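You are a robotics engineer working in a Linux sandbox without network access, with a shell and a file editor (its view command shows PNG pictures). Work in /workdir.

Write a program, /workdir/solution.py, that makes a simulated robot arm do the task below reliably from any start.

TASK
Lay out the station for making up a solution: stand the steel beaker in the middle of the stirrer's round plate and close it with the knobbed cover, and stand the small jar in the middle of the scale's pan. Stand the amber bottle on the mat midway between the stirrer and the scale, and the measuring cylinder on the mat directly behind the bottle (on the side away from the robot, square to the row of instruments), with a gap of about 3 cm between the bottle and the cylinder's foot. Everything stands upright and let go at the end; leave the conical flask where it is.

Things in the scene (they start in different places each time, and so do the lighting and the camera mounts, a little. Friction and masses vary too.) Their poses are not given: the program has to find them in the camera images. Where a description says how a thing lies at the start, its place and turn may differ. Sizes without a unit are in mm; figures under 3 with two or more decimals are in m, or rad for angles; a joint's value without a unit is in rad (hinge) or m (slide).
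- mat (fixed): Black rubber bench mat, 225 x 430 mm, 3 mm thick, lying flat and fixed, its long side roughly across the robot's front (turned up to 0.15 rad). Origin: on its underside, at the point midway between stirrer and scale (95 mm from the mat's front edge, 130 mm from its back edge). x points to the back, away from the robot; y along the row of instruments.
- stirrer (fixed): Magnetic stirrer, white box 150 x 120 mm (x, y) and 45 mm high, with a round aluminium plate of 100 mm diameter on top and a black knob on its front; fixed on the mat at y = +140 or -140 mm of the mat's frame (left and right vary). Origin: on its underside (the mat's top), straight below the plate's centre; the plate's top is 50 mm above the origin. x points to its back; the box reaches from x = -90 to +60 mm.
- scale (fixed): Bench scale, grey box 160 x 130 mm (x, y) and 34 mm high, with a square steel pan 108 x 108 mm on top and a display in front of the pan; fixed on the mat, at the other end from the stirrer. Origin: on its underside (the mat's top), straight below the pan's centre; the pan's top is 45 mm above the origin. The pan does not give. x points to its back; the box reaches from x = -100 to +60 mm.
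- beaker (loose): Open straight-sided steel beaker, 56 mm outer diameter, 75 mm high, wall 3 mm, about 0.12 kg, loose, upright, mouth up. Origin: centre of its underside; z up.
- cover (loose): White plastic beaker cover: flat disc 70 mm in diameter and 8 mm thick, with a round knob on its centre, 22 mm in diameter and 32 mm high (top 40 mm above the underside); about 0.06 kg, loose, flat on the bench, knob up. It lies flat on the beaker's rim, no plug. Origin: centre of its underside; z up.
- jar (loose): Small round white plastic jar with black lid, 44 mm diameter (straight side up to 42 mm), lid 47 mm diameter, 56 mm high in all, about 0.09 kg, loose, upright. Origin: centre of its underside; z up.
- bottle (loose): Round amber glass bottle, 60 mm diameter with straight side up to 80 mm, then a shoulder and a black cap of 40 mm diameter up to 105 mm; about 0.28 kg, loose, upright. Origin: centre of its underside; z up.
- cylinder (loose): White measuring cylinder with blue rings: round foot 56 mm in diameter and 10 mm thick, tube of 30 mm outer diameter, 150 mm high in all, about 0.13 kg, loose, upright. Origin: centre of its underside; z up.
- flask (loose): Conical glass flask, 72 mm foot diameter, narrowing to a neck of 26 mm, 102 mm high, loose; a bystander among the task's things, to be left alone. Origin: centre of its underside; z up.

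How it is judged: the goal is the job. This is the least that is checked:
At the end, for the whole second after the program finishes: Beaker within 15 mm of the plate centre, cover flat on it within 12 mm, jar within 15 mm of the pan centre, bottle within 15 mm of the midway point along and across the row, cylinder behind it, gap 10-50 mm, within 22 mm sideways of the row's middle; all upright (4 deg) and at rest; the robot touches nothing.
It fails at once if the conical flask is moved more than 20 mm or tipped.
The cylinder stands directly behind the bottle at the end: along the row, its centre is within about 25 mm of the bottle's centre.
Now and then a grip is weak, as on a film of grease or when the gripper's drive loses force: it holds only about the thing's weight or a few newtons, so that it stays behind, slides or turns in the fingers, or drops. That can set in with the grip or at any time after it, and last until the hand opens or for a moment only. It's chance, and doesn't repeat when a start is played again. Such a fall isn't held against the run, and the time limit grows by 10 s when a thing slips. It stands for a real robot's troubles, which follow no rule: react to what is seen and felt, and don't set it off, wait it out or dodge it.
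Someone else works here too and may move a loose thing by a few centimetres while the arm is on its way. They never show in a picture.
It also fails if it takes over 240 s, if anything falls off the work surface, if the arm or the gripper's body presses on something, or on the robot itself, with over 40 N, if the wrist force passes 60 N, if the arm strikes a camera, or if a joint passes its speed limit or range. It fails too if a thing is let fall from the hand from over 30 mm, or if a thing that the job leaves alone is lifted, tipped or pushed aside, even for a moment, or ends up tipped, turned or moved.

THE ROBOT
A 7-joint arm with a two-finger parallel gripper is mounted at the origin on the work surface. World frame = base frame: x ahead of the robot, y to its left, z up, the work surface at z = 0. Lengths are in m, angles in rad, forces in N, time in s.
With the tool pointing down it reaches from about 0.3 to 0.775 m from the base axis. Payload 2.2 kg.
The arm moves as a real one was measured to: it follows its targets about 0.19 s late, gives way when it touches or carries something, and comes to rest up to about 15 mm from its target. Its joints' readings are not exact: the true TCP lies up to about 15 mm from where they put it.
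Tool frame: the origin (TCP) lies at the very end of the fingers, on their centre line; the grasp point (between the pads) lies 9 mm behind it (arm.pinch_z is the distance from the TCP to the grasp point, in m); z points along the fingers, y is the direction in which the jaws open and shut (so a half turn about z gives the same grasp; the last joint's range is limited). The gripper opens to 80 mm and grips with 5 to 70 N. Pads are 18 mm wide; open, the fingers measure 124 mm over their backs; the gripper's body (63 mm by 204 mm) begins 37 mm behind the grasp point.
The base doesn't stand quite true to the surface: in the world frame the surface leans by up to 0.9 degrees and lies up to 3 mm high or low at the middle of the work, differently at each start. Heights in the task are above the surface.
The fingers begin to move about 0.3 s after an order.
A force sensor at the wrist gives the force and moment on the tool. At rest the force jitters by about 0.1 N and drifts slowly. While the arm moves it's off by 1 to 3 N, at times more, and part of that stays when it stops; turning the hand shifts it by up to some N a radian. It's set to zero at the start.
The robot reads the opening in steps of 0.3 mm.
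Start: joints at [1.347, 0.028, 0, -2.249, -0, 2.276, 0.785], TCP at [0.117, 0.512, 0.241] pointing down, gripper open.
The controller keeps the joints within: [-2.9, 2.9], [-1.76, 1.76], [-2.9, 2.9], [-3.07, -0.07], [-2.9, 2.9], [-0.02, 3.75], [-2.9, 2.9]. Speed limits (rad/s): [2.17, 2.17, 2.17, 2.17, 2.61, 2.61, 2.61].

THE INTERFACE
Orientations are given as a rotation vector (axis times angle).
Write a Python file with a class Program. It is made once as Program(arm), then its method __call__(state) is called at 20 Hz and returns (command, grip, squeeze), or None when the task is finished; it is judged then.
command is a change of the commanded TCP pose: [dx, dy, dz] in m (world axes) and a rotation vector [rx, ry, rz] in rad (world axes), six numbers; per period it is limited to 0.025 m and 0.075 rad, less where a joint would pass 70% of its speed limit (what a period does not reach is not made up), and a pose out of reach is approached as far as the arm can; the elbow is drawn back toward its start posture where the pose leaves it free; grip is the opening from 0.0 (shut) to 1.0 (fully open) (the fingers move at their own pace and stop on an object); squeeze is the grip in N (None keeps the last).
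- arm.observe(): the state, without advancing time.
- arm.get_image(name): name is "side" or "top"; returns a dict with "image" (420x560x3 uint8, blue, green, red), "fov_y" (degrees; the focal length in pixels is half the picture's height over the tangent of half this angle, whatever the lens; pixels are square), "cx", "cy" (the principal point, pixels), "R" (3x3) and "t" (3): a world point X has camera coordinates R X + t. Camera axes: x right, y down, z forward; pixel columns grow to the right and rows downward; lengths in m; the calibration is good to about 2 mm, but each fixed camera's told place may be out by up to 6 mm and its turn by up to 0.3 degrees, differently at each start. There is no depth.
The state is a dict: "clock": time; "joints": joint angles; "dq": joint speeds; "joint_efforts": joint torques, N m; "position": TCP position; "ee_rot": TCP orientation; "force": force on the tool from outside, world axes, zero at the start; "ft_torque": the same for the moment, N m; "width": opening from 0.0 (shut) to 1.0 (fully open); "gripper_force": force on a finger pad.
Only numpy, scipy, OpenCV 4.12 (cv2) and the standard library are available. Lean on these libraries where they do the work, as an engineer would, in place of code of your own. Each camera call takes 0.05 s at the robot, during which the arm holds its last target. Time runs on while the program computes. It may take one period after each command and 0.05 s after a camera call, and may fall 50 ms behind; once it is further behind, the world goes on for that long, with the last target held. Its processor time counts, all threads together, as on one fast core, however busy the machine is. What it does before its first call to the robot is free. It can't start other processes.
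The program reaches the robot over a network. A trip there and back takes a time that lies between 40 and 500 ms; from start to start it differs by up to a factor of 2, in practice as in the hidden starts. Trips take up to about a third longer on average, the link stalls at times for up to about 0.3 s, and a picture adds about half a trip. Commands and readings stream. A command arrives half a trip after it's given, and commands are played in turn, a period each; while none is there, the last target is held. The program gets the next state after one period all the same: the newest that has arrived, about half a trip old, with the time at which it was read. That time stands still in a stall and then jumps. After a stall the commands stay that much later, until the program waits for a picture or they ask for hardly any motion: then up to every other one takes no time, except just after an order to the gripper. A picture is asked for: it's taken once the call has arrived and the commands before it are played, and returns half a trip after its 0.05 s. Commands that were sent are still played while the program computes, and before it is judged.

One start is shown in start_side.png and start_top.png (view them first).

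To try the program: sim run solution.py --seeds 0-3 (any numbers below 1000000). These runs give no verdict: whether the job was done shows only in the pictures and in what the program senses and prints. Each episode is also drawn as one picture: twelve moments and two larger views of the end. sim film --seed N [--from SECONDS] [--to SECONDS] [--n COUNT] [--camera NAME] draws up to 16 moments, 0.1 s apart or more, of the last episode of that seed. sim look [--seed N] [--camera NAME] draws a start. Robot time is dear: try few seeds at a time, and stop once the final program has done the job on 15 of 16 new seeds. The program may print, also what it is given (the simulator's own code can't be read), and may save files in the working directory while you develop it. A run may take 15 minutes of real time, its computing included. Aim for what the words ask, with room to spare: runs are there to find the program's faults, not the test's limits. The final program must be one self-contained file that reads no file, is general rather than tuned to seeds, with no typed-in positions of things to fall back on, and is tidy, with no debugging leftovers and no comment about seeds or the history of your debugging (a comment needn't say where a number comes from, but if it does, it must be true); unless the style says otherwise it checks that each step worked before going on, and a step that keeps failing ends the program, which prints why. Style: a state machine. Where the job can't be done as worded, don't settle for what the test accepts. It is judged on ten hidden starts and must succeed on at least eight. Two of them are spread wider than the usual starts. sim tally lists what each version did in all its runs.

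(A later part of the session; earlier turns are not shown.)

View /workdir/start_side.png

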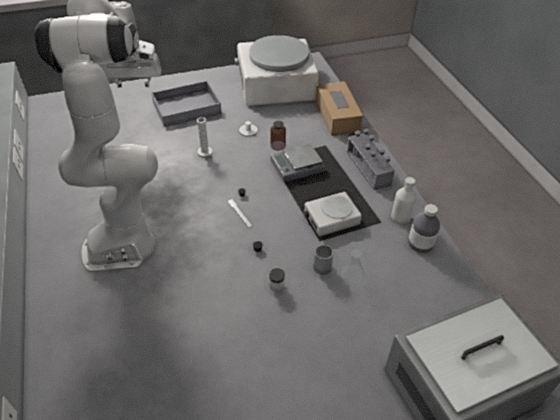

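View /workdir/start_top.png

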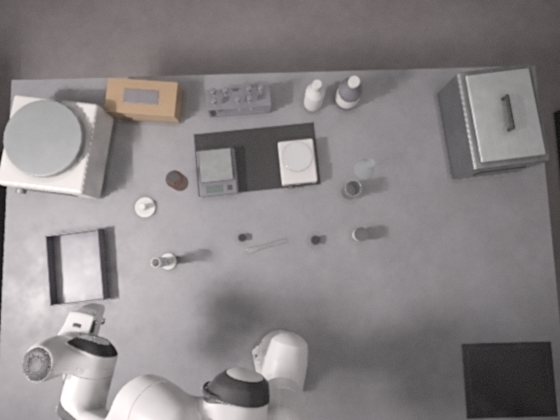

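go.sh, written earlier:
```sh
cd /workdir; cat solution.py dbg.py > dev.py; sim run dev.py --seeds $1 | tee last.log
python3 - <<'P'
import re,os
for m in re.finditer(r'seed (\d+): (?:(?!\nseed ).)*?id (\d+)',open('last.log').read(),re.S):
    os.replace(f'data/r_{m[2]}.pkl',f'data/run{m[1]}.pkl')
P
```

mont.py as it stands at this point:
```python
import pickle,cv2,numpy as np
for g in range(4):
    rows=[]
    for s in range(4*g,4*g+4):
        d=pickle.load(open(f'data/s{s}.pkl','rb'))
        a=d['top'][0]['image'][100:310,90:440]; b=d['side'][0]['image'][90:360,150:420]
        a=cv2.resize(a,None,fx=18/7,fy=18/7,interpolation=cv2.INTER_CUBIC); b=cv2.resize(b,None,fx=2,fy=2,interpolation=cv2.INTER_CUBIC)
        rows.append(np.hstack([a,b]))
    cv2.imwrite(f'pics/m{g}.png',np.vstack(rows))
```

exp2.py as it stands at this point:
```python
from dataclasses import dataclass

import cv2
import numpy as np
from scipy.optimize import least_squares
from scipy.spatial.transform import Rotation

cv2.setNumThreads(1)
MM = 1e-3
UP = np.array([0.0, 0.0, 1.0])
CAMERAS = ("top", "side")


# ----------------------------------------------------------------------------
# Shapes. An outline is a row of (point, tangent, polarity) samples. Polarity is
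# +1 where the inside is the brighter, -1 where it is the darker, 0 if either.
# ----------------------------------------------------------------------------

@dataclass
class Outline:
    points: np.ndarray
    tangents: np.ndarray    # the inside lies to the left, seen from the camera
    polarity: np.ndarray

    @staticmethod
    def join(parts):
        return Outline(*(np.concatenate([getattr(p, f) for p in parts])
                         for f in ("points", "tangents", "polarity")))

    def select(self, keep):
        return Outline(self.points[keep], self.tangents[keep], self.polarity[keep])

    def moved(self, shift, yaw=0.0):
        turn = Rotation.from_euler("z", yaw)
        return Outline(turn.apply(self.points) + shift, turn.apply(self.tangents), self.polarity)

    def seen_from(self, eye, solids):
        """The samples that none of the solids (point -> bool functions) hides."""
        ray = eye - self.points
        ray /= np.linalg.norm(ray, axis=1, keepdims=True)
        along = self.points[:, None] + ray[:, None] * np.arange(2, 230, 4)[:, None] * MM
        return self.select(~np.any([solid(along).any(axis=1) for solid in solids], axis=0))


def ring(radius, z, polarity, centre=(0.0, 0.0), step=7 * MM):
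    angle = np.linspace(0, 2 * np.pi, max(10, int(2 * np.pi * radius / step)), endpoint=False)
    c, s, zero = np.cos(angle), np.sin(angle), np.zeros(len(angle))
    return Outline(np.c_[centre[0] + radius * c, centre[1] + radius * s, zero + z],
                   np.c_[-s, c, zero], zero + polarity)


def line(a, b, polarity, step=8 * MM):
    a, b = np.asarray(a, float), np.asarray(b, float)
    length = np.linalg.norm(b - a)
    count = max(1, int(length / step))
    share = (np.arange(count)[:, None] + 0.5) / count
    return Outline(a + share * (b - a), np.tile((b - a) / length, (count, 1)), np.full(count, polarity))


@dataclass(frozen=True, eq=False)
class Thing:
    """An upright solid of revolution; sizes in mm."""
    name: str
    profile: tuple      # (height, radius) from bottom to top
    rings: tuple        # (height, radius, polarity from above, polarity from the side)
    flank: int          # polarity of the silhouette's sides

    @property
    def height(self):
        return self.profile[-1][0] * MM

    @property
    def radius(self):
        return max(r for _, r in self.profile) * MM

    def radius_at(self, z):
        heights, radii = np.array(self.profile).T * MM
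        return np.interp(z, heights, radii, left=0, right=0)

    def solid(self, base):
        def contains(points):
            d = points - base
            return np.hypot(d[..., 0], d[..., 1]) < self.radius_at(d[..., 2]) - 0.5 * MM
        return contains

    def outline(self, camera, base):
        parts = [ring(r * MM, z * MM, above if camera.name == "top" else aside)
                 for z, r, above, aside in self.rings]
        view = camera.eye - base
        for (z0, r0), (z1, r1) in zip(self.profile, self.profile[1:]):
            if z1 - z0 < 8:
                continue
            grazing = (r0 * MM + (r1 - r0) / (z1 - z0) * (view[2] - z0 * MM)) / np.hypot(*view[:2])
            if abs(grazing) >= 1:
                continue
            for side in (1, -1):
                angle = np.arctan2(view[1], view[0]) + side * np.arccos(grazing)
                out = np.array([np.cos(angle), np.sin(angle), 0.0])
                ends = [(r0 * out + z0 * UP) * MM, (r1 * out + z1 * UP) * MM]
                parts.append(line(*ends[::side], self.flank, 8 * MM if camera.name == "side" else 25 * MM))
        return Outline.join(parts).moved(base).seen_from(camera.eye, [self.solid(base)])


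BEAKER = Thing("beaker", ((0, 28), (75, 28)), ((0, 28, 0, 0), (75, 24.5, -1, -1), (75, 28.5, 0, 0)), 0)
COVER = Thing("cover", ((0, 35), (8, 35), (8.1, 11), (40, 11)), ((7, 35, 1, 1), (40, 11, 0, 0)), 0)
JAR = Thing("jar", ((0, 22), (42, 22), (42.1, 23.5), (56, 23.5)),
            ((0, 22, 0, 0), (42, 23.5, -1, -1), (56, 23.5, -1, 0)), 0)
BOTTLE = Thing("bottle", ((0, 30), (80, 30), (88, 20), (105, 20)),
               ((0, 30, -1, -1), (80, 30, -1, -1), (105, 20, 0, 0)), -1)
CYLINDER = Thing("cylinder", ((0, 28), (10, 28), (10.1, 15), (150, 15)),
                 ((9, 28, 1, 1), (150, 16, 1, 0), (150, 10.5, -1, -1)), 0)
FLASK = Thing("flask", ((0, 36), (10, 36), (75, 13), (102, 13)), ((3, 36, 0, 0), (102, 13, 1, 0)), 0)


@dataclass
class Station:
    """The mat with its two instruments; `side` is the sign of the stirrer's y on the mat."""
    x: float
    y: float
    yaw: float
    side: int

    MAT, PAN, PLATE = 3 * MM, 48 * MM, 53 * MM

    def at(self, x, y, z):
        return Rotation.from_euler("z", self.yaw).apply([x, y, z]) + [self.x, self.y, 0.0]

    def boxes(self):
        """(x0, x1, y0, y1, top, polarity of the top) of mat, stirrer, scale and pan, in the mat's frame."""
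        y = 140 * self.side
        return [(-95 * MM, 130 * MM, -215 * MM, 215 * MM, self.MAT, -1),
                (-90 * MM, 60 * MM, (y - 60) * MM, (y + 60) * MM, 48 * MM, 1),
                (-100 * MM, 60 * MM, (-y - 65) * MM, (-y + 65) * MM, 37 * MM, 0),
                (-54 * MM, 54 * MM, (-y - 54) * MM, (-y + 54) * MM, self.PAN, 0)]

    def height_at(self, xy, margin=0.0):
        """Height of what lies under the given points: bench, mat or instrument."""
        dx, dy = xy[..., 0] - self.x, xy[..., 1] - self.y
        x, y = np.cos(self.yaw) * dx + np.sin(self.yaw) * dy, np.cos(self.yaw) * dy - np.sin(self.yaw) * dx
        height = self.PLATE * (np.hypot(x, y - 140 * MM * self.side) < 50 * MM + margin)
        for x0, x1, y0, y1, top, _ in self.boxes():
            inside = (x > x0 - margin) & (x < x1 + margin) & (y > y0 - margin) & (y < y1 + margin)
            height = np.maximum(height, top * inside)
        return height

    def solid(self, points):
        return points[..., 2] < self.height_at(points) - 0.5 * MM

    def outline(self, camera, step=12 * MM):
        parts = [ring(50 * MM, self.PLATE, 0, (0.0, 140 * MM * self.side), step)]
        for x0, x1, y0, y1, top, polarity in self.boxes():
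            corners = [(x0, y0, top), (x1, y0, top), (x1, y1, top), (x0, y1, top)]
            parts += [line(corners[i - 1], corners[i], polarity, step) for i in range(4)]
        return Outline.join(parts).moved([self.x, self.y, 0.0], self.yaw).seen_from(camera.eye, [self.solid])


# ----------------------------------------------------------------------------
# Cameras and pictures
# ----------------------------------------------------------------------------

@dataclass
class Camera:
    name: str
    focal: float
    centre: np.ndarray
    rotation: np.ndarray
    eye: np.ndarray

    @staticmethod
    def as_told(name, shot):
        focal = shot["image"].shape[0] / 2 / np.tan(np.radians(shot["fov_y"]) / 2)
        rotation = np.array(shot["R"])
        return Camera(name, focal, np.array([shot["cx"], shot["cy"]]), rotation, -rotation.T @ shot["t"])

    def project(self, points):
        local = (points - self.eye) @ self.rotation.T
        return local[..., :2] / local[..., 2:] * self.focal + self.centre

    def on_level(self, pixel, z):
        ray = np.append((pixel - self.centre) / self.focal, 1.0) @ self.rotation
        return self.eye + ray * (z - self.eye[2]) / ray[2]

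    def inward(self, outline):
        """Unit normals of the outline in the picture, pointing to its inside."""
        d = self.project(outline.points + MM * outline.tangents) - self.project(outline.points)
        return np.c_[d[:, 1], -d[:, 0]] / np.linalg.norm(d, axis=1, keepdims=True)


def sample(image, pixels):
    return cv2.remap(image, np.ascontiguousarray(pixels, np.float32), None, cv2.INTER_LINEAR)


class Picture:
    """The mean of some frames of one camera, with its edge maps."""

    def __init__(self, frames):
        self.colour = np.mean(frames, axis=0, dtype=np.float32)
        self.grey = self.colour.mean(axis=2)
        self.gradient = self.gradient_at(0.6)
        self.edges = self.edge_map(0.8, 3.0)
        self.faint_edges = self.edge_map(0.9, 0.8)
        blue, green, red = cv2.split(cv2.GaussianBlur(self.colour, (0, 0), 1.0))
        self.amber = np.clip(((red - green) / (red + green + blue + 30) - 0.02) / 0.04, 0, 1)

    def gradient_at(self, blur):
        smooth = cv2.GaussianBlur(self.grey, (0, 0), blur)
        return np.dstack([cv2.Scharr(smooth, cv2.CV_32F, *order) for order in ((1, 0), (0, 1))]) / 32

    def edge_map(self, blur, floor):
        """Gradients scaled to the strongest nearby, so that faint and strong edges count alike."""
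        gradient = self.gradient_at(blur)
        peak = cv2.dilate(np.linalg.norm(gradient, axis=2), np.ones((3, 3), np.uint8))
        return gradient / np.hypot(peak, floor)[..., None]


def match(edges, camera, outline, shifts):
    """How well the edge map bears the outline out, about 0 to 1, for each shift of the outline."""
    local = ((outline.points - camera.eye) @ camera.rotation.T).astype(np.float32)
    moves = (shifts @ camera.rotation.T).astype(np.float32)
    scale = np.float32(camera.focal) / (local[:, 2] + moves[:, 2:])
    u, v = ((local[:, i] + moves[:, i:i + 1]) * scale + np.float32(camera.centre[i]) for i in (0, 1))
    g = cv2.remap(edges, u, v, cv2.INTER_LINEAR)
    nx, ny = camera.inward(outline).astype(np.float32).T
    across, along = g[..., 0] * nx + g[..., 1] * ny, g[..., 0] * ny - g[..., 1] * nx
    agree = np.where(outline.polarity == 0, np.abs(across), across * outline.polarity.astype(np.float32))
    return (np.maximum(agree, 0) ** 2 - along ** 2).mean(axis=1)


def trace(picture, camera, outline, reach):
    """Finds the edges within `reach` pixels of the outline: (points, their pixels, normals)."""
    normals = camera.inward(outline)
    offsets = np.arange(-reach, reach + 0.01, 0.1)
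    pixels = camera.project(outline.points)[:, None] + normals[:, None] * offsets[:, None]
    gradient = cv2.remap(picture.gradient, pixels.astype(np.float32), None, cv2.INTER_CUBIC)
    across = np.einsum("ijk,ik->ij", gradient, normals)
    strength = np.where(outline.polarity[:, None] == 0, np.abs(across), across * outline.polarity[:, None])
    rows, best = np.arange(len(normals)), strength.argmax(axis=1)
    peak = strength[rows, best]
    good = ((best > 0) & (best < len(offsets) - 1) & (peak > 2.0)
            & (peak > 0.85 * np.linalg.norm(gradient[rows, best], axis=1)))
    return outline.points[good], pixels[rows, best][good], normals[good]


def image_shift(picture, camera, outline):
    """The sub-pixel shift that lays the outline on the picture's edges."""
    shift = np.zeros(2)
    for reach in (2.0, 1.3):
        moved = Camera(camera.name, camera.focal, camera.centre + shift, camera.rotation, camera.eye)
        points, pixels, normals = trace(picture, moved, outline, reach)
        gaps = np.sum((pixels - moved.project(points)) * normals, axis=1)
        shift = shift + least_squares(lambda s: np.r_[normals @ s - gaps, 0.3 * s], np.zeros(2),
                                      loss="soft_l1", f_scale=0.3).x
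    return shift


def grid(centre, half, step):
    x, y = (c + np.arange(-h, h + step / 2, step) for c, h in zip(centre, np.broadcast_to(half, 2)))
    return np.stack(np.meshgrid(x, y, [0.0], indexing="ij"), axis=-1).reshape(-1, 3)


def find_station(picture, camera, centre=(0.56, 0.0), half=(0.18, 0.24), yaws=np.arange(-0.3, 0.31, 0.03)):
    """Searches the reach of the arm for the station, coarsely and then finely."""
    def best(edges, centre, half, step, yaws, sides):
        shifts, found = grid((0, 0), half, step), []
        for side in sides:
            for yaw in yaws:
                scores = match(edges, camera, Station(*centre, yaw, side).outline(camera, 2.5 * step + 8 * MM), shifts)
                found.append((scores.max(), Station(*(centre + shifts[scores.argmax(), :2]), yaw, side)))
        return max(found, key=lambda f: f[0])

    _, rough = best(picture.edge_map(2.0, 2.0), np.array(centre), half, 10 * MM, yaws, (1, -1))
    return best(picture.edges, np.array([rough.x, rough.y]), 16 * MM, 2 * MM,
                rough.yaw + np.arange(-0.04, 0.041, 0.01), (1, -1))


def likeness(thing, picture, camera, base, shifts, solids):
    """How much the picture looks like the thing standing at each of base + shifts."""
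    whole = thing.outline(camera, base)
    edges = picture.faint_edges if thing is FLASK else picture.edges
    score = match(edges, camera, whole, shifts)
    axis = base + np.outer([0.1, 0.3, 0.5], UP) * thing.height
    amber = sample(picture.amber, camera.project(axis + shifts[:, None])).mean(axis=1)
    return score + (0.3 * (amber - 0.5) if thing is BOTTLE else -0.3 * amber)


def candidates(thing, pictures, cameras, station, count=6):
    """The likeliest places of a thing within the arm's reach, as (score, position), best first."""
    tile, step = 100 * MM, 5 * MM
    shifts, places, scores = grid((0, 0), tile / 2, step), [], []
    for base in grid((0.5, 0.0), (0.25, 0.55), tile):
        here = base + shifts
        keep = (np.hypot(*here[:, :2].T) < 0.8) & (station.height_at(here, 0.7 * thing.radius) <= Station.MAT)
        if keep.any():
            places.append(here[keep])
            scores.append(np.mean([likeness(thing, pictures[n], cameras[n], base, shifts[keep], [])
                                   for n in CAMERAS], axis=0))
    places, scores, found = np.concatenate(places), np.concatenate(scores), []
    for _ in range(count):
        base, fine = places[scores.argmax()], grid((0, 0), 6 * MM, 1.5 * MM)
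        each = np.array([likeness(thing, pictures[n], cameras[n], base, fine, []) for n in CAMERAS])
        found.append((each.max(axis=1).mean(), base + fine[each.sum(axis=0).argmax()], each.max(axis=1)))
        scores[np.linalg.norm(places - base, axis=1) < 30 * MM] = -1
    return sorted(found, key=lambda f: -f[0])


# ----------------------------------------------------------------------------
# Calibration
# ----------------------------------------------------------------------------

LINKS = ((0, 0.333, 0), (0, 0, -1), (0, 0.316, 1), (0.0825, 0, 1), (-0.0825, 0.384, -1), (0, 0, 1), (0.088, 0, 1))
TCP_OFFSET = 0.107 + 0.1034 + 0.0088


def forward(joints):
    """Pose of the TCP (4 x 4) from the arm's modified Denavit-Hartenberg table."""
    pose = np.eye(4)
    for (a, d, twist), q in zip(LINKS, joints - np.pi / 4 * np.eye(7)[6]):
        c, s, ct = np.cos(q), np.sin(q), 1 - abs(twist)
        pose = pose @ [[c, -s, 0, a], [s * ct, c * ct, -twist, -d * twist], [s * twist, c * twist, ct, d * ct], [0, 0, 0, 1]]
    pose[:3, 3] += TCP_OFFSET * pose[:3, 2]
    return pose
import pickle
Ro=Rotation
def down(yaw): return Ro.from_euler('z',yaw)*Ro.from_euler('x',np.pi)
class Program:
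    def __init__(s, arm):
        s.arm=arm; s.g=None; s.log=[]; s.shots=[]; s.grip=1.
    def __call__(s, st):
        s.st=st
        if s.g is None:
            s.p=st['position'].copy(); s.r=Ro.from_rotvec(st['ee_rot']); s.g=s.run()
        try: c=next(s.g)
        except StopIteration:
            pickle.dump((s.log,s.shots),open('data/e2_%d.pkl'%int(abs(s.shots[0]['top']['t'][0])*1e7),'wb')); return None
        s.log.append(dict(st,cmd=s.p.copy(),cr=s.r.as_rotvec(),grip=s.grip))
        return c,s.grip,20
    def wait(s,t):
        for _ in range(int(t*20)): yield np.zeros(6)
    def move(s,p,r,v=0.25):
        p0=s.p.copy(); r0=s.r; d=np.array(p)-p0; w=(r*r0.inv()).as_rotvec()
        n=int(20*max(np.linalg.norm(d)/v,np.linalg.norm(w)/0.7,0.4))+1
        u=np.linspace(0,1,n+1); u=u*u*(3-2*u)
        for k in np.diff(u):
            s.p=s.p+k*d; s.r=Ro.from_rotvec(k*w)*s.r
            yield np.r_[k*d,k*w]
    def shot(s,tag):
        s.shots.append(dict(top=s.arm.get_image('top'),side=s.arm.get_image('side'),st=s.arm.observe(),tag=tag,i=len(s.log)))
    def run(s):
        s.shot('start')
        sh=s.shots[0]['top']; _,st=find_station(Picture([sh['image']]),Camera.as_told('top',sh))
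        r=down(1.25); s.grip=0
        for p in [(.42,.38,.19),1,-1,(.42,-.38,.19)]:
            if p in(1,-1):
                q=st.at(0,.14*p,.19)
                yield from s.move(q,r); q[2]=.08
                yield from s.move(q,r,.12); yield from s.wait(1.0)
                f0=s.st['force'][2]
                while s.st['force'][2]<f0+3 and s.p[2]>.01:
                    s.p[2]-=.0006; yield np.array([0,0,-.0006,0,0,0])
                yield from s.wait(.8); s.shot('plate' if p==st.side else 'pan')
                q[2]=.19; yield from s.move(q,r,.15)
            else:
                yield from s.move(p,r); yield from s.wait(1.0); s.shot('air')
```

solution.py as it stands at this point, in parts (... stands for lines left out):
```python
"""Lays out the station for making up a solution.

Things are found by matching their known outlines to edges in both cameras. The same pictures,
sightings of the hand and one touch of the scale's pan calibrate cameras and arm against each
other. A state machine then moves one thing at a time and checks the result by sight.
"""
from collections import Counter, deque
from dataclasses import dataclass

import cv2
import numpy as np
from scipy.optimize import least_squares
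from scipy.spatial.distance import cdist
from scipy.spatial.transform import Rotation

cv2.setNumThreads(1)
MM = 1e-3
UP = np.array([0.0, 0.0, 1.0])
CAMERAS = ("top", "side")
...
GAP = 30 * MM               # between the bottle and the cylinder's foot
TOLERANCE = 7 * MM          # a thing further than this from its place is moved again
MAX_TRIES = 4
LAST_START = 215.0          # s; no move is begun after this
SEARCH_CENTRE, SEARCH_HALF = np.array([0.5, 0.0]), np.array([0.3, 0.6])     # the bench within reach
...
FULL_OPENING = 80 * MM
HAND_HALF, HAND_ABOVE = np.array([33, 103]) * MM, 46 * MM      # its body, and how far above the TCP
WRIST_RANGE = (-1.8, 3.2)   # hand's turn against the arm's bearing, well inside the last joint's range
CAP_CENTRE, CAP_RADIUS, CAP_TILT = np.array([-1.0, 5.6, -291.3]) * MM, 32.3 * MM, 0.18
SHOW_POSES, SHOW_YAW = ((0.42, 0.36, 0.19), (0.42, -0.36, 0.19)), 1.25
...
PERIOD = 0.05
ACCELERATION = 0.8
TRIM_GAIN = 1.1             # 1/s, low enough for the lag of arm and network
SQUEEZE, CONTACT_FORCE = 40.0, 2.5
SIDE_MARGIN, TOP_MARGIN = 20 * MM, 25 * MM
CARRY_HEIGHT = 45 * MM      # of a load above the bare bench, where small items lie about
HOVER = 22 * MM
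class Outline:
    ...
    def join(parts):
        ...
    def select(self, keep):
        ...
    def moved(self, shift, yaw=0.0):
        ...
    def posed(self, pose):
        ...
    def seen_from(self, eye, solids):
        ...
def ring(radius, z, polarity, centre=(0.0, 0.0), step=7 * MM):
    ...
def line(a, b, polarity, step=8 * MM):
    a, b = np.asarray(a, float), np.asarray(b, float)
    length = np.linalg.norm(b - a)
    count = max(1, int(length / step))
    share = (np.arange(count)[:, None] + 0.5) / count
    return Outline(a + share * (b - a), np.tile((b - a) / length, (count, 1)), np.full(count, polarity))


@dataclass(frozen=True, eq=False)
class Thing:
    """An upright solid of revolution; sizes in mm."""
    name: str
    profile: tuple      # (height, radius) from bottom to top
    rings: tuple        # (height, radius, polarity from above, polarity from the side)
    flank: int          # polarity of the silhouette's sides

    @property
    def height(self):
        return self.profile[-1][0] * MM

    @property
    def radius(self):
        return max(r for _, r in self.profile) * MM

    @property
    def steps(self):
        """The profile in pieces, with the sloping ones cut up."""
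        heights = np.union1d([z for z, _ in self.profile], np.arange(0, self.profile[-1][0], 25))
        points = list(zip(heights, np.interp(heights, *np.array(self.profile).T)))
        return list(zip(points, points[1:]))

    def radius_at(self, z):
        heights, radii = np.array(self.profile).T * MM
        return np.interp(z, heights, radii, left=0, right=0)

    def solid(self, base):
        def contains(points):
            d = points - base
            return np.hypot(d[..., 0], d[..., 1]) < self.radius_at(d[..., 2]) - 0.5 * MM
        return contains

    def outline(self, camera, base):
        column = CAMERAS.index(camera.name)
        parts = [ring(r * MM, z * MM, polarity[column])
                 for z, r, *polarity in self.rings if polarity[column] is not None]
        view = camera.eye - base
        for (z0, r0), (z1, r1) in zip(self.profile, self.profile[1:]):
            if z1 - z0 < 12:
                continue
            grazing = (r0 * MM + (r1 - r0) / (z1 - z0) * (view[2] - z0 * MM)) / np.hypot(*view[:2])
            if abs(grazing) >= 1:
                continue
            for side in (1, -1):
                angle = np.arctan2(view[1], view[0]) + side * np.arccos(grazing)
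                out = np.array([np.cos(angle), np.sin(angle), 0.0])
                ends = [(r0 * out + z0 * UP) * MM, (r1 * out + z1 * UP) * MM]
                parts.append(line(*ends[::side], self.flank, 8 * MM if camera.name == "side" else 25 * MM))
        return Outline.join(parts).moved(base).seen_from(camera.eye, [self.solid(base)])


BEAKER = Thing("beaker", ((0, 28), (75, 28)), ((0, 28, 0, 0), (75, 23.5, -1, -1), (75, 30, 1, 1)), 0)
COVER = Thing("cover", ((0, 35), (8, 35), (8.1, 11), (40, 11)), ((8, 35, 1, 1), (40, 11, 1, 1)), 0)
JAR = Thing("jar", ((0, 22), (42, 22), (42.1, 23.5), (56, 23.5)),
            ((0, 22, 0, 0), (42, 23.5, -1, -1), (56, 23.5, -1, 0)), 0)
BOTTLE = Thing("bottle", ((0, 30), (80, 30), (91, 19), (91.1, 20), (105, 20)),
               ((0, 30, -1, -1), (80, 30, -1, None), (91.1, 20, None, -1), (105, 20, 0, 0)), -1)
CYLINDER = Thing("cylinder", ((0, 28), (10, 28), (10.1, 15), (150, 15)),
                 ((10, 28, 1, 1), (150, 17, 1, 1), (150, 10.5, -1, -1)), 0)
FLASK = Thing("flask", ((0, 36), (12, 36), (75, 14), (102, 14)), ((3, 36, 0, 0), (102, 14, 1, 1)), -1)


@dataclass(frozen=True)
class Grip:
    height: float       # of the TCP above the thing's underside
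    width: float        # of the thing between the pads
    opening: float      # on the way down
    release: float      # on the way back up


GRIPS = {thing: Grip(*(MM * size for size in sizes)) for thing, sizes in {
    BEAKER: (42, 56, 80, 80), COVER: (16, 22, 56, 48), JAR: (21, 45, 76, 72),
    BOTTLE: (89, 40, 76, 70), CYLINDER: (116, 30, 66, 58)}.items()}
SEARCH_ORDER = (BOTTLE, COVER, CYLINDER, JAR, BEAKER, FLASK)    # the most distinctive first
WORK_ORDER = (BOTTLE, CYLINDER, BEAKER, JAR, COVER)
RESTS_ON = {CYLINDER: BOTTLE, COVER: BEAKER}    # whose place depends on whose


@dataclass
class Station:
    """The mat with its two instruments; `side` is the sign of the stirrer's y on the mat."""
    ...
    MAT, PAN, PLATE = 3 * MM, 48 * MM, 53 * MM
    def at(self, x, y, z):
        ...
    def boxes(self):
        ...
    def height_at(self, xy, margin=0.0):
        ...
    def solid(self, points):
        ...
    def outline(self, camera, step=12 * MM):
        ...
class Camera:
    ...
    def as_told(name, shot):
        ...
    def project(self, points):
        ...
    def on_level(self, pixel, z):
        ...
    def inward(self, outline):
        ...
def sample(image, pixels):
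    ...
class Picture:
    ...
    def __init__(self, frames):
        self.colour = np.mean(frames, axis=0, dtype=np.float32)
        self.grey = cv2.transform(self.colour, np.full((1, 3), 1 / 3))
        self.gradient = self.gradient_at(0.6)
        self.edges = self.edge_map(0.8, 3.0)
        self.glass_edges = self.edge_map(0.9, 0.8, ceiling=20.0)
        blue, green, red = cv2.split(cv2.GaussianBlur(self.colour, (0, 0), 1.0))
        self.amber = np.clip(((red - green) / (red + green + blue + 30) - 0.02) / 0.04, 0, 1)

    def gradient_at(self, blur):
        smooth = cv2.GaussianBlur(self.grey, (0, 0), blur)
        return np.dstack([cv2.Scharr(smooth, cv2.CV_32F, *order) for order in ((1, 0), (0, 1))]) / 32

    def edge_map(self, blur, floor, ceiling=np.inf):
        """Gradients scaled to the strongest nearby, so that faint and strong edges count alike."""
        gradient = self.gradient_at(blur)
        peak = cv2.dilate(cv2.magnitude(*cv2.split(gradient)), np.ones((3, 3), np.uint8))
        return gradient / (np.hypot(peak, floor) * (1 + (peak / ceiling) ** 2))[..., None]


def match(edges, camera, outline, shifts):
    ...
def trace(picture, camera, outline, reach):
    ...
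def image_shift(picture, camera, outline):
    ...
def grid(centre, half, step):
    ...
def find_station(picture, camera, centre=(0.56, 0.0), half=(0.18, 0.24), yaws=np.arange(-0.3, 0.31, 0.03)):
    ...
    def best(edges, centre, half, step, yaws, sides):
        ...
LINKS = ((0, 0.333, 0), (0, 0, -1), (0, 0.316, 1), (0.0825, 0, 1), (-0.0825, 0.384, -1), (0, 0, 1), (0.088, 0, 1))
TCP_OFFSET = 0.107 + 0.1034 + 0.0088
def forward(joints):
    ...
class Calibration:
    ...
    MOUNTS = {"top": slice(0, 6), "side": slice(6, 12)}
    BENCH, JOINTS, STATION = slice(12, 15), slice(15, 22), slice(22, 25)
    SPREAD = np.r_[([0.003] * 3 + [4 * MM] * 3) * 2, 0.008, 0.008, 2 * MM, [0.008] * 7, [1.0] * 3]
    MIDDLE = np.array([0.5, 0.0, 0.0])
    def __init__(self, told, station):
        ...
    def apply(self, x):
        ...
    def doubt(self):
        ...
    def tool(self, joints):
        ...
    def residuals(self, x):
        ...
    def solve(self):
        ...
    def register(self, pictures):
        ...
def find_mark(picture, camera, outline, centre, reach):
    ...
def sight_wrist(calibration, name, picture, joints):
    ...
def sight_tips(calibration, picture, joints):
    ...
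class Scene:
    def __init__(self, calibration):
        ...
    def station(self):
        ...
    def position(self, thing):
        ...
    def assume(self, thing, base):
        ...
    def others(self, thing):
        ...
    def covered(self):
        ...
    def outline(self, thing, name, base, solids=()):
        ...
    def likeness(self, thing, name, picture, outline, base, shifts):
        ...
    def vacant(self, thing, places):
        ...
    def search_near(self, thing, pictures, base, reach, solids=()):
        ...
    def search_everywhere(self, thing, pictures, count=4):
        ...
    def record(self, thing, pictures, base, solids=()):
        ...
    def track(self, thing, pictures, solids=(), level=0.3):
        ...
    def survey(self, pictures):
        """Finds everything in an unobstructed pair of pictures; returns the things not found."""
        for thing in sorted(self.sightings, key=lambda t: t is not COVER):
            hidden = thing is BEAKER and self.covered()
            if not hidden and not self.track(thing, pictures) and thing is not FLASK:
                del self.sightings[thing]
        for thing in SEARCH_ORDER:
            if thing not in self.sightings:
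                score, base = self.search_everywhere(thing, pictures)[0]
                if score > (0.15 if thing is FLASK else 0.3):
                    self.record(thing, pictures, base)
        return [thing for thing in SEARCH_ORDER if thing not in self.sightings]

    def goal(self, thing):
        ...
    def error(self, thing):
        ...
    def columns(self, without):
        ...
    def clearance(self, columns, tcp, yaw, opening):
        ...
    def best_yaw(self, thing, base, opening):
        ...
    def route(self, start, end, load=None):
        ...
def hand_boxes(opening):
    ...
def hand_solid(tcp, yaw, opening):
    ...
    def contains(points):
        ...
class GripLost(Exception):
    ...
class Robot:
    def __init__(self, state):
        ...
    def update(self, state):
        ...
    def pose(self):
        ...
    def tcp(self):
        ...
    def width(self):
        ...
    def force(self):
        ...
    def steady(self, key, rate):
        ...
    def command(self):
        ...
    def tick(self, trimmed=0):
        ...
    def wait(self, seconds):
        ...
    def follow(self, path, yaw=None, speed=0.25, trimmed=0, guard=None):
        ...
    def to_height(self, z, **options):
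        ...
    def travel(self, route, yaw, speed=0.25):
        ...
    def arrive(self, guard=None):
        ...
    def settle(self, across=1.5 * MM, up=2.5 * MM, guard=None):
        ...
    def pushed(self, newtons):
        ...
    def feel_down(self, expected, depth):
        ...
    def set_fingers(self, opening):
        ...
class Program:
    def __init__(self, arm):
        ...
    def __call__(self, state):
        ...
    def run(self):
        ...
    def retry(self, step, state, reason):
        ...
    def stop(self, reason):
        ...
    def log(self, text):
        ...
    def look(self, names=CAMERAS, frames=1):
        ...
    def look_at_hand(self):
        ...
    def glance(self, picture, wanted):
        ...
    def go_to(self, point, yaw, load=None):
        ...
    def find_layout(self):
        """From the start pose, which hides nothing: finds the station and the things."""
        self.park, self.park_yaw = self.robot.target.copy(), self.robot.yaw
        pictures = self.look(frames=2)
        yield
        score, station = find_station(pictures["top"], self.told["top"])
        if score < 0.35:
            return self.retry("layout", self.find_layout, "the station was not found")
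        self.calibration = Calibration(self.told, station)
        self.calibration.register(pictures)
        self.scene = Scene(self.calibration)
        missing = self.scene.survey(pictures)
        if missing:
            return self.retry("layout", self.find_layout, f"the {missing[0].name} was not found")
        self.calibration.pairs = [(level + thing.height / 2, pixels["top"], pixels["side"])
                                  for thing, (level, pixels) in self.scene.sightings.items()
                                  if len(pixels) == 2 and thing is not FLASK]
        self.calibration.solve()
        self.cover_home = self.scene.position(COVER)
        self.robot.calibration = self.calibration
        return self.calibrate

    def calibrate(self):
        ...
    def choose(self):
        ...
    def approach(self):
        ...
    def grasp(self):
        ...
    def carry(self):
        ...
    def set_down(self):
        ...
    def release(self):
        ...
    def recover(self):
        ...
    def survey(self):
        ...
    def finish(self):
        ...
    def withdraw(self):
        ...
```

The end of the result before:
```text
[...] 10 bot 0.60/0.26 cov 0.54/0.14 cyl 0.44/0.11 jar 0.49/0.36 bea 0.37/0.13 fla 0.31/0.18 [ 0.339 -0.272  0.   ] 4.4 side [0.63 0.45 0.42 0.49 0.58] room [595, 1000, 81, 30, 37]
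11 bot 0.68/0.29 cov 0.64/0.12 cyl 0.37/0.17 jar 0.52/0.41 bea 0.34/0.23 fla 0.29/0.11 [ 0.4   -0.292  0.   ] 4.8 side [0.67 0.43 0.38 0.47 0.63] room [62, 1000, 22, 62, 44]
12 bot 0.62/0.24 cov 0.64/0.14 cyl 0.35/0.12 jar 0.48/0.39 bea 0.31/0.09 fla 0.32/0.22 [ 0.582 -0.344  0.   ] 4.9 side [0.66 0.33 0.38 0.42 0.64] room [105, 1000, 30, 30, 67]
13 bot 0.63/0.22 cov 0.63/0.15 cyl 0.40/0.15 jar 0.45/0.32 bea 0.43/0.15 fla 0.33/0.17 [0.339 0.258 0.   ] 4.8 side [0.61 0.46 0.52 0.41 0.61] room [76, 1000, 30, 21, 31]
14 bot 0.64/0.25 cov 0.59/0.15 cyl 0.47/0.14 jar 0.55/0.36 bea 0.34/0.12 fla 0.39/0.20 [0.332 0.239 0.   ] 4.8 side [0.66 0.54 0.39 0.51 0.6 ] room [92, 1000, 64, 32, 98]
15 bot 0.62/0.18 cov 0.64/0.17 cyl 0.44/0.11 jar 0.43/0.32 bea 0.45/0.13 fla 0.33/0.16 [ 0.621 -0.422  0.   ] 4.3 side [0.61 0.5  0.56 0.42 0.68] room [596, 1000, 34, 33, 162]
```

```bash
cd /workdir; cat > t5.py <<'E'
from solution import *
import solution as S, pickle,time,sys
from multiprocessing import Pool
np.set_printoptions(precision=2,suppress=True,linewidth=200)
truth={1:(.597,.405),5:(.32,.25)}
def prep(s):
    d=pickle.load(open(f'data/s{s}.pkl','rb'))
    C={n:Camera.as_told(n,d[n][0]) for n in CAMERAS};P={n:Picture([x['image'] for x in d[n]]) for n in CAMERAS}
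    cal=Calibration(C,find_station(P['top'],C['top'])[1]); cal.register(P); sc=Scene(cal)
    for th in SEARCH_ORDER: f=sc.search_everywhere(th,P); sc.record(th,P,f[0][1])
    t=np.r_[truth[s],0] if s in truth else sc.position(FLASK); del sc.sightings[FLASK]
    return sc,P,t
D=[prep(s) for s in range(16)]
def ev(a):
    blur,floor,ceil,r,zn,rn,sr,chroma=a
    S.FLASK=th=Thing("flask", ((0, r), (12, r), (zn, rn), (102, rn)), ((3, 36, 0, sr), (102, 14, 1, 1)), -1)
    o=[]
    for sc,P,t in D:
        for p in P.values():
            g=p.grey; p.grey=g+chroma*cv2.GaussianBlur(p.colour[...,1]/2+p.colour[...,0]/2-p.colour[...,2],(0,0),1.); p.glass_edges=p.edge_map(blur,floor,ceil); p.grey=g
        f=sc.search_everywhere(th,P,4)
        o.append((sc.search_near(th,P,t,.009)[0],max(x[0] for x in f if np.linalg.norm(x[1]-t)>.025)))
    o=np.array(o); m=o[:,0]/o[:,1]
    return a,np.sort(m)[:5],np.median(m),o[:,0].min()
base=[.9,.8,20,36,75,14,0,0]; L=[base]
for i,vs in enumerate([(.7,1.2),(.3,.5),(6,10),(37.5,),(68,80),(15.5,),(None,-1),(1,-1)]):
    for v in vs: b=list(base); b[i]=v; L.append(b)
if len(sys.argv)>1: L=eval(sys.argv[1])
for r in Pool(4).imap(ev,L): print(*r)
E
export OMP_NUM_THREADS=1 OPENBLAS_NUM_THREADS=1; python3 t5.py
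```

```text
[0.9, 0.8, 20, 36, 75, 14, 0, 0] [0.97 0.97 1.23 1.3  1.49] 1.6962376 0.17094606
[0.7, 0.8, 20, 36, 75, 14, 0, 0] [1.02 1.03 1.28 1.34 1.54] 1.7064931 0.17608902
[1.2, 0.8, 20, 36, 75, 14, 0, 0] [0.86 0.88 1.11 1.32 1.38] 1.5844638 0.15159787
[0.9, 0.3, 20, 36, 75, 14, 0, 0] [0.93 0.98 1.24 1.28 1.37] 1.5749378 0.19029847
[0.9, 0.5, 20, 36, 75, 14, 0, 0] [0.96 0.97 1.24 1.28 1.41] 1.6560075 0.1835564
[0.9, 0.8, 6, 36, 75, 14, 0, 0] [0.67 0.8  0.87 0.97 0.97] 1.1384838 0.09733102
[0.9, 0.8, 10, 36, 75, 14, 0, 0] [0.86 0.87 1.04 1.12 1.2 ] 1.4217534 0.13663754
[0.9, 0.8, 20, 37.5, 75, 14, 0, 0] [1.03 1.32 1.48 1.54 1.55] 1.7763484 0.13416788
[0.9, 0.8, 20, 36, 68, 14, 0, 0] [0.92 0.98 1.2  1.28 1.49] 1.6825414 0.16787992
[0.9, 0.8, 20, 36, 80, 14, 0, 0] [0.97 0.99 1.24 1.25 1.51] 1.6160107 0.17521161
[0.9, 0.8, 20, 36, 75, 15.5, 0, 0] [0.94 0.95 1.25 1.27 1.45] 1.6164961 0.16950202
[0.9, 0.8, 20, 36, 75, 14, None, 0] [1.12 1.17 1.54 1.55 1.62] 1.8573725 0.18232957
[0.9, 0.8, 20, 36, 75, 14, -1, 0] [0.85 0.89 1.14 1.3  1.47] 1.6917748 0.15704507
[0.9, 0.8, 20, 36, 75, 14, 0, 1] [0.95 0.96 1.21 1.24 1.47] 1.6877599 0.16994494
[0.9, 0.8, 20, 36, 75, 14, 0, -1] [0.97 0.99 1.2  1.4  1.49] 1.7073145 0.17117372
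```

```bash
cd /workdir; python3 - <<'E'
s=open('t5.py').read()
s=s.replace("for p in P.values():","for n,p in P.items():").replace("p.grey=g\n","""p.grey=g
            if chroma==0.01:
                m=np.ones(g.shape,np.uint8); c=sc.calibration.cameras[n]
                for o_ in [t_.outline(c,at) for t_,at in sc.others(None).items()]+[sc.station.outline(c)]:
                    cv2.fillConvexPoly(m,cv2.convexHull(np.round(c.project(o_.points)).astype(np.int32)),0)
                p.glass_edges*=cv2.erode(m,np.ones((5,5),np.uint8))[...,None]
""").replace("(3, 36, 0, sr)","(3, r if sr is None else 36, 0, None)")
open('t5.py','w').write(s)
E
export OMP_NUM_THREADS=1 OPENBLAS_NUM_THREADS=1; python3 t5.py "[[.7,f,c,r,75,14,sr,m] for f in (.8,) for c in (20,1000) for r,sr in ((36,0),(37.5,0),(37,None)) for m in (0,.01)]"
```

```text
[0.7, 0.8, 20, 36, 75, 14, 0, 0] [1.18 1.21 1.5  1.58 1.62] 1.8987608 0.18387492
[0.7, 0.8, 20, 36, 75, 14, 0, 0.01] [1.18 1.21 1.58 1.58 1.59] 1.8694353 0.18387425
[0.7, 0.8, 20, 37.5, 75, 14, 0, 0] [1.04 1.29 1.47 1.5  1.51] 1.8661144 0.11528412
[0.7, 0.8, 20, 37.5, 75, 14, 0, 0.01] [1.04 1.29 1.42 1.47 1.63] 1.8708401 0.11527303
[0.7, 0.8, 20, 37, 75, 14, None, 0] [1.13 1.2  1.54 1.6  1.7 ] 1.9509978 0.17704138
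[0.7, 0.8, 20, 37, 75, 14, None, 0.01] [1.13 1.2  1.6  1.62 1.66] 1.9506351 0.17703699
[0.7, 0.8, 1000, 36, 75, 14, 0, 0] [1.26 1.32 1.85 1.89 1.91] 2.0888376 0.21565175
[0.7, 0.8, 1000, 36, 75, 14, 0, 0.01] [1.26 1.43 1.84 1.89 1.91] 2.173517 0.21565586
[0.7, 0.8, 1000, 37.5, 75, 14, 0, 0] [1.28 1.42 1.53 1.64 1.71] 2.031999 0.18896805
[0.7, 0.8, 1000, 37.5, 75, 14, 0, 0.01] [1.59 1.71 1.74 1.83 1.83] 2.1266387 0.1890136
[0.7, 0.8, 1000, 37, 75, 14, None, 0] [1.29 1.33 1.87 1.98 1.99] 2.2214665 0.20826566
[0.7, 0.8, 1000, 37, 75, 14, None, 0.01] [1.29 1.33 1.93 1.97 1.98] 2.2400348 0.2082659
```

```bash
cd /workdir; python3 - <<'E'
s=open('solution.py').read()
s=s.replace('self.edge_map(0.9, 0.8, ceiling=20.0)','self.edge_map(0.7, 0.8)').replace(', ceiling=np.inf','').replace('gradient / (np.hypot(peak, floor) * (1 + (peak / ceiling) ** 2))[..., None]','gradient / np.hypot(peak, floor)[..., None]')
s=s.replace('((0, 36), (12, 36), (75, 14), (102, 14)), ((3, 36, 0, 0),','((0, 37), (12, 37), (75, 14), (102, 14)), ((3, 37, 0, None),')
a=s.index('        for thing in SEARCH_ORDER:\n            if thing not in'); b=s.index('    def goal(')
s=s[:a]+'''        for group in (WORK_ORDER, (FLASK,)):
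            self.find([thing for thing in group if thing not in self.sightings], pictures)
        return [thing for thing in (*WORK_ORDER, FLASK) if thing not in self.sightings]

    def find(self, things, pictures):
        """Finds things anywhere, jointly, so that two that look alike do not get the same place."""
        def merit(choice):
            clash = any(np.linalg.norm(a[1] - b[1]) < 40 * MM for a, b in combinations(choice, 2))
            return sum(score for score, _ in choice) - clash

        best = max(product(*(self.search_everywhere(thing, pictures) for thing in things)), key=merit)
        for thing, (score, base) in zip(things, best):
            if score > (0.12 if thing is FLASK else 0.25):
                self.record(thing, pictures, base)

'''+s[b:]
s=s.replace('from dataclasses import dataclass\n','from dataclasses import dataclass\nfrom itertools import combinations, product\n')
s=s.replace("SEARCH_ORDER = (BOTTLE, COVER, CYLINDER, JAR, BEAKER, FLASK)    # the most distinctive first\n","").replace('self.look(frames=2)','self.look(frames=3)')
open('solution.py','w').write(s)
E
bash go.sh 0
```

```text
seed 0: ran (207.23 s, 5.14 s of it while the program computed)
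  peaks (forces smoothed over 0.04 s; joint_speed as a share of its limit): {'wrist_N': 8.88, 'joint_speed': 0.31}
  printed:
      42.1 s  set down the bottle
      63.4 s  set down the cylinder
      84.3 s  set down the beaker
     105.6 s  set down the jar
     128.3 s  set down the cover
     151.3 s  set down the cover
     155.0 s  the beaker or a neighbour has been moved
     173.7 s  set down the beaker
     193.6 s  set down the cover
     199.3 s  the bottle is not seen standing anywhere
     201.2 s  the bottle is not seen standing anywhere
     203.0 s  the bottle is not seen standing anywhere
     204.8 s  the bottle is not seen standing anywhere
     204.8 s  stopped: the bottle is not seen standing anywhere, 4 times
    id 221641
    beaker [-0.5 -3.6  0. ]; jar [ 1.2 -0.3  0. ]; cover [0.1 1.7 0. ]; 
seed 0 drawn, picture: /workdir/pics/film_22_0.png
1 run
```

View /workdir/pics/film_22_0.png

```bash
cd /workdir; cat > ev.py <<'E'
import pickle,sys,numpy as np,cv2
np.set_printoptions(precision=1,suppress=True,linewidth=220)
d=pickle.load(open(f'data/run{sys.argv[1]}.pkl','rb'))
for e in d['ev']:
    print(e[0].ljust(9),'%6.1f'%e[1],str(e[2])[:3],'yaw %.2f'%e[4],e[5]*1e3,(e[5]-e[6])*1e3,*([k[:3]+str(v*1e3) for k,v in sorted((e[7] or {}).items()) if k!='flask'] if e[0] in('grasp','choose') else []))
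I=d['I']; z=lambda im,x,y,w,h,k: cv2.resize(im[y:y+h,x:x+w],None,fx=k,fy=k,interpolation=cv2.INTER_CUBIC)
cv2.imwrite('pics/a.png',np.hstack([z([i for i in I if i[0]=='top'][-1][1]['image'],170,95,190,150,4),z([i for i in I if i[0]=='side'][-1][1]['image'],240,120,160,150,4)]))
E
python3 ev.py 0
```

View /workdir/pics/a.png

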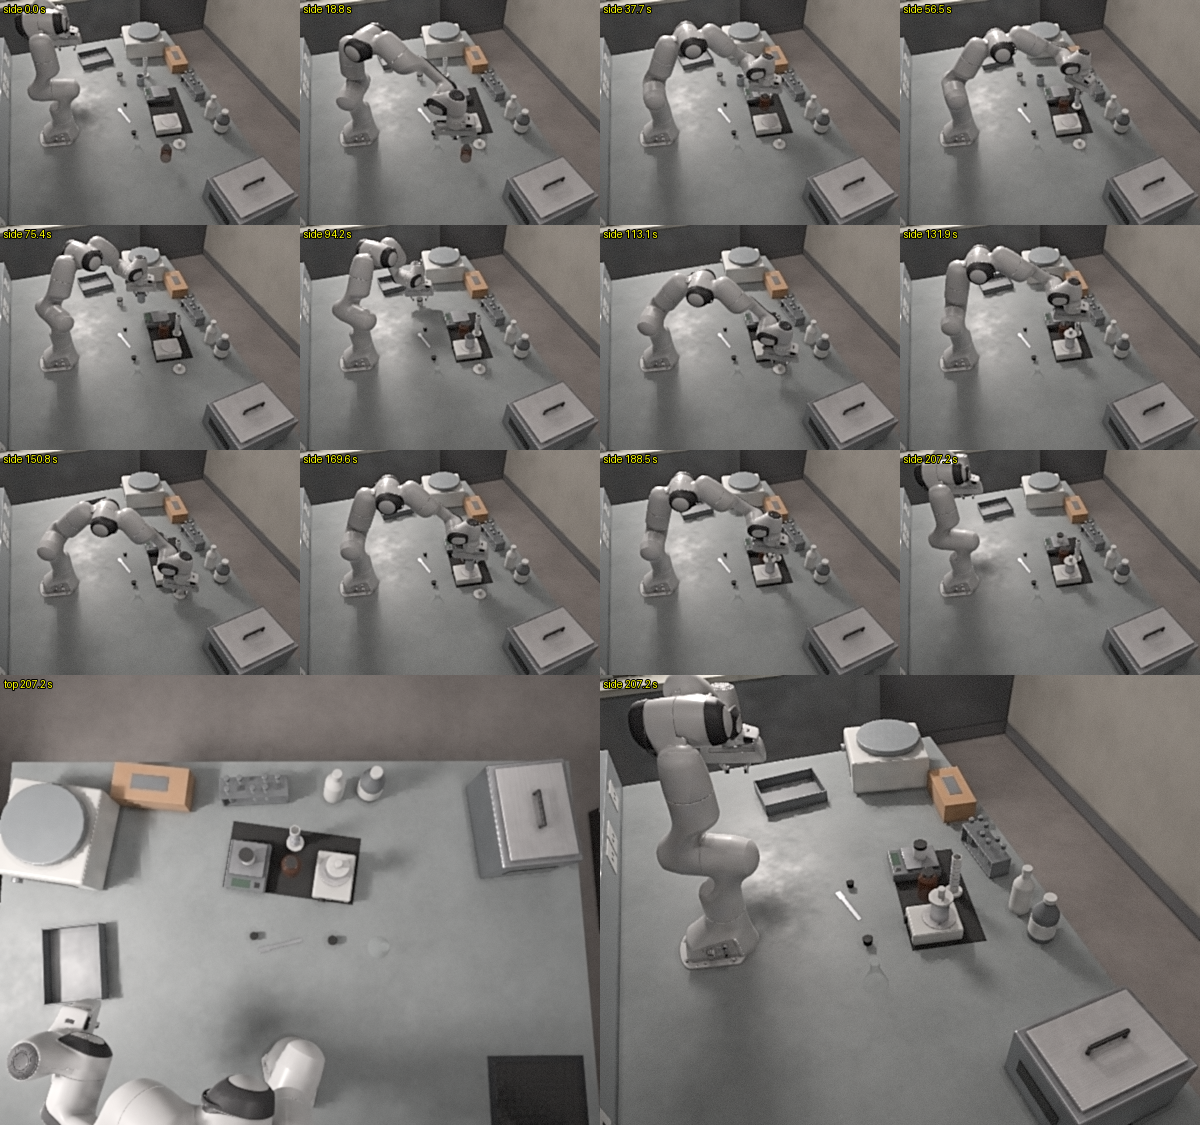

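```text
find_layout    0.0 Non yaw 1.35 [117.4 512.1 242. ] [ 0. -0. -0.]
calibrate    2.7 Non yaw 1.35 [116.  513.8 235. ] [-1.3  1.7 -7. ]
choose      19.6 Non yaw 1.25 [ 417.  -355.   190.1] [-3.   5.   0.1] bea[543.4 295.3   0. ] bot[ 482.4 -355.5    0. ] cov[ 589.7 -288.7    0. ] cyl[606.3 382.5   0. ] jar[420.4 390.2   0. ]
approach    19.7 bot yaw 1.25 [ 417.  -355.   190.1] [-3.   5.   0.1]
grasp       23.8 bot yaw 1.13 [ 481.2 -353.3  136.1] [-1.2  2.2  1.1] bea[543.5 295.2   0. ] bot[ 482.4 -355.6    0. ] cov[ 589.8 -288.8    0. ] cyl[606.4 382.4   0. ] jar[420.5 390.1   0. ]
carry       28.1 bot yaw 1.13 [ 482.  -355.1   91.2] [-0.5  0.5  2.2]
set_down    35.6 bot yaw 1.16 [609.6  -1.6 117.3] [2.5 0.3 1.1]
release     40.5 bot yaw 1.16 [604.5  -2.1  96.2] [-2.7 -0.1  9.1]
choose      42.1 bot yaw 1.16 [605.9  -1.8  96.6] [ -1.3   0.1 -36.4] bea[543.6 295.2   0. ] bot[604.5  -2.1   3. ] cov[ 589.9 -288.9    0. ] cyl[606.5 382.4   0. ] jar[420.6 390.1   0. ]
approach    42.2 cyl yaw 1.16 [607.   -1.8  98.1] [ -0.2   0.1 -34.9]
grasp       46.6 cyl yaw 1.25 [607.  379.  180.6] [ 0.5 -3.4  0.6] bea[543.8 295.5   0. ] bot[604.8  -1.9   3. ] cov[ 590.1 -288.9    0. ] cyl[606.8 382.7   0. ] jar[420.8 390.4   0. ]
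carry       52.4 cyl yaw 1.25 [606.9 382.9 115.3] [ 0.1  0.2 -0.7]
set_down    57.6 cyl yaw 0.57 [689.6 -14.9 137.6] [-2.2  0.1 -2.7]
release     61.6 cyl yaw 0.57 [691.9 -14.9 117.7] [ 0.1  0.2 15.5]
choose      63.4 cyl yaw 0.57 [696.7 -15.1 125.6] [  4.8   0.  -52.4] bea[543.9 295.5   0. ] bot[604.9  -1.9   3. ] cov[ 590.2 -288.9    0. ] cyl[691.9 -14.9   3. ] jar[420.8 390.5   0. ]
approach    63.5 bea yaw 0.57 [699.2 -14.9 134. ] [  7.3   0.1 -44. ]
grasp       67.9 bea yaw 1.28 [542.3 292.  103.8] [-1.5 -3.4 -1.2] bea[543.8 295.4   0. ] bot[604.8  -2.    3. ] cov[ 590.2 -289.1    0. ] cyl[688.5 -16.5   3. ] jar[420.8 390.4   0. ]
carry       73.9 bea yaw 1.28 [544.9 296.2  42.7] [1.  0.8 0.7]
set_down    79.5 bea yaw 1.13 [ 585.5 -138.7  115.9] [-1.1  1.6 -1.7]
release     82.7 bea yaw 1.13 [ 584.8 -140.2   95.1] [-1.9  0.2 13.1]
choose      84.3 bea yaw 1.13 [ 590.5 -141.4   97.5] [  3.9  -1.  -55.5] bea[ 584.8 -140.2   53. ] bot[604.8  -2.1   3. ] cov[ 590.2 -289.1    0. ] cyl[688.5 -16.5   3. ] jar[420.8 390.4   0. ]
approach    84.3 jar yaw 1.13 [ 591.8 -141.7   99. ] [  5.2  -1.3 -54. ]
grasp       91.4 jar yaw 1.37 [420.6 392.2  85.7] [-0.1  1.8 -0.3] bea[ 586.1 -142.6   53. ] bot[604.8  -2.    3. ] cov[ 590.2 -289.     0. ] cyl[689.1 -15.2   3. ] jar[420.8 390.4   0. ]
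carry       96.2 jar yaw 1.37 [420.8 390.6  21.2] [-0.   0.2  0.2]
set_down   100.6 jar yaw 1.19 [626.5 135.8  90.9] [-1.9 -0.8 -0.3]
release    104.0 jar yaw 1.19 [626.8 135.9  69.4] [-1.6 -0.7 12.2]
choose     105.6 jar yaw 1.19 [634.6 137.7  73. ] [  6.2   1.1 -56. ] bea[ 585.5 -143.7   53. ] bot[604.9  -2.    3. ] cov[ 590.2 -289.     0. ] cyl[689.1 -15.9   3. ] jar[626.8 135.9  48. ]
approach   105.7 cov yaw 1.19 [636.2 138.1  76.8] [  7.7   1.5 -52.2]
grasp      111.2 cov yaw 1.06 [ 589.1 -287.9   71.8] [-1.2  1.1  1.8] bea[ 585.4 -143.6   53. ] bot[604.8  -2.    3. ] cov[ 590.2 -289.     0. ] cyl[689.1 -15.9   3. ] jar[626.8 135.9  48. ]
carry      115.7 cov yaw 1.06 [ 590.5 -289.3   17.6] [ 0.3 -0.4  1.6]
set_down   121.2 cov yaw 1.13 [ 585.3 -144.7  167.9] [-0.1 -1.1  0.3]
release    126.7 cov yaw 1.13 [ 593.9 -127.   146.1] [ 0.8  0.  14.8]
choose     128.3 cov yaw 1.13 [ 599.1 -128.3  149. ] [  6.   -1.2 -44. ] bea[ 593.1 -127.1   53. ] bot[604.8  -2.    3. ] cov[ 593.9 -127.   128. ] cyl[689.1 -15.9   3. ] jar[626.8 135.9  48. ]
approach   128.4 cov yaw 1.13 [ 600.3 -128.5  151.8] [  7.2  -1.5 -41.2]
grasp      132.1 cov yaw 1.13 [ 592.8 -126.8  198.4] [-1.2  0.3  0.4] bea[ 593.1 -127.1   53. ] bot[604.8  -2.    3. ] cov[ 593.5 -126.8  128. ] cyl[689.1 -15.9   3. ] jar[626.8 135.9  48. ]
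carry      141.6 cov yaw 1.13 [ 594.  -126.9  143.1] [ 0.5 -0.1 -0.9]
set_down   147.2 cov yaw 1.06 [ 592.1 -287.6   37.8] [0.1 0.5 0.7]
release    149.6 cov yaw 1.06 [ 592.5 -288.2   14.4] [ 0.5 -0.1 11.9]
choose     151.3 cov yaw 1.06 [ 596.9 -290.2   18.7] [  4.9  -2.1 -46.3] bea[ 593. -127.   53.] bot[604.8  -1.9   3. ] cov[ 592.5 -288.2    0. ] cyl[689.  -15.9   3. ] jar[626.7 135.9  48. ]
approach   151.4 bea yaw 1.06 [ 598.3 -290.8   21.7] [  6.2  -2.7 -43.3]
grasp      158.5 bea yaw 1.13 [ 586.1 -143.3  157.7] [ 0.3 -0.8 -0.3] bea[ 585.8 -142.4   53. ] bot[604.8  -1.9   3. ] cov[ 593.2 -289.2    0. ] cyl[689.  -15.8   3. ] jar[626.7 136.   48. ]
carry      164.6 bea yaw 1.13 [ 587.  -142.5   94.1] [ 1.2 -0.1 -0.9]
set_down   168.8 bea yaw 1.13 [ 585.7 -140.   116.8] [-0.9  0.2  0.7]
release    171.9 bea yaw 1.13 [ 581.2 -139.    94. ] [-5.3  1.2 19.6]
choose     173.7 bea yaw 1.13 [ 593.9 -142.   100.9] [  7.3  -1.8 -52.1] bea[ 581.2 -139.    53. ] bot[604.8  -1.9   3. ] cov[ 593.3 -289.1    0. ] cyl[689.  -15.8   3. ] jar[626.7 136.   48. ]
approach   173.7 cov yaw 1.13 [ 594.2 -142.1  102.1] [  7.7  -1.9 -50.9]
grasp      178.1 cov yaw 1.06 [ 591.9 -288.    71.8] [-1.4  1.1  1.8] bea[ 581.3 -139.    53. ] bot[604.8  -1.9   3. ] cov[ 593.2 -289.     0. ] cyl[689.  -15.8   3. ] jar[626.7 136.   48. ]
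carry      182.5 cov yaw 1.06 [ 593.7 -289.    17.6] [0.5 0.  1.6]
set_down   187.4 cov yaw 1.13 [ 581.8 -140.2  167.1] [ 0.5 -1.2 -0.5]
release    192.0 cov yaw 1.13 [ 586.2 -143.8  146.1] [ 0.1 -0.1 13. ]
choose     193.6 cov yaw 1.13 [ 590.7 -144.9  149.4] [  4.7  -1.1 -43.6] bea[ 586.  -143.8   53. ] bot[604.8  -1.9   3. ] cov[ 586.2 -143.8  128. ] cyl[689.  -15.8   3. ] jar[626.7 136.   48. ]
survey     193.6 cov yaw 1.13 [ 592.2 -145.2  151.6] [  6.2  -1.5 -41.4]
survey     199.3 cov yaw 1.35 [118.5 508.3 241.8] [ 1.2 -3.8 -0.2]
survey     201.2 cov yaw 1.35 [118.6 508.4 241.9] [ 1.2 -3.7 -0.1]
survey     203.0 cov yaw 1.35 [118.6 508.4 241.8] [ 1.3 -3.7 -0.2]
withdraw   204.8 cov yaw 1.35 [118.6 508.4 241.8] [ 1.3 -3.7 -0.2]
```

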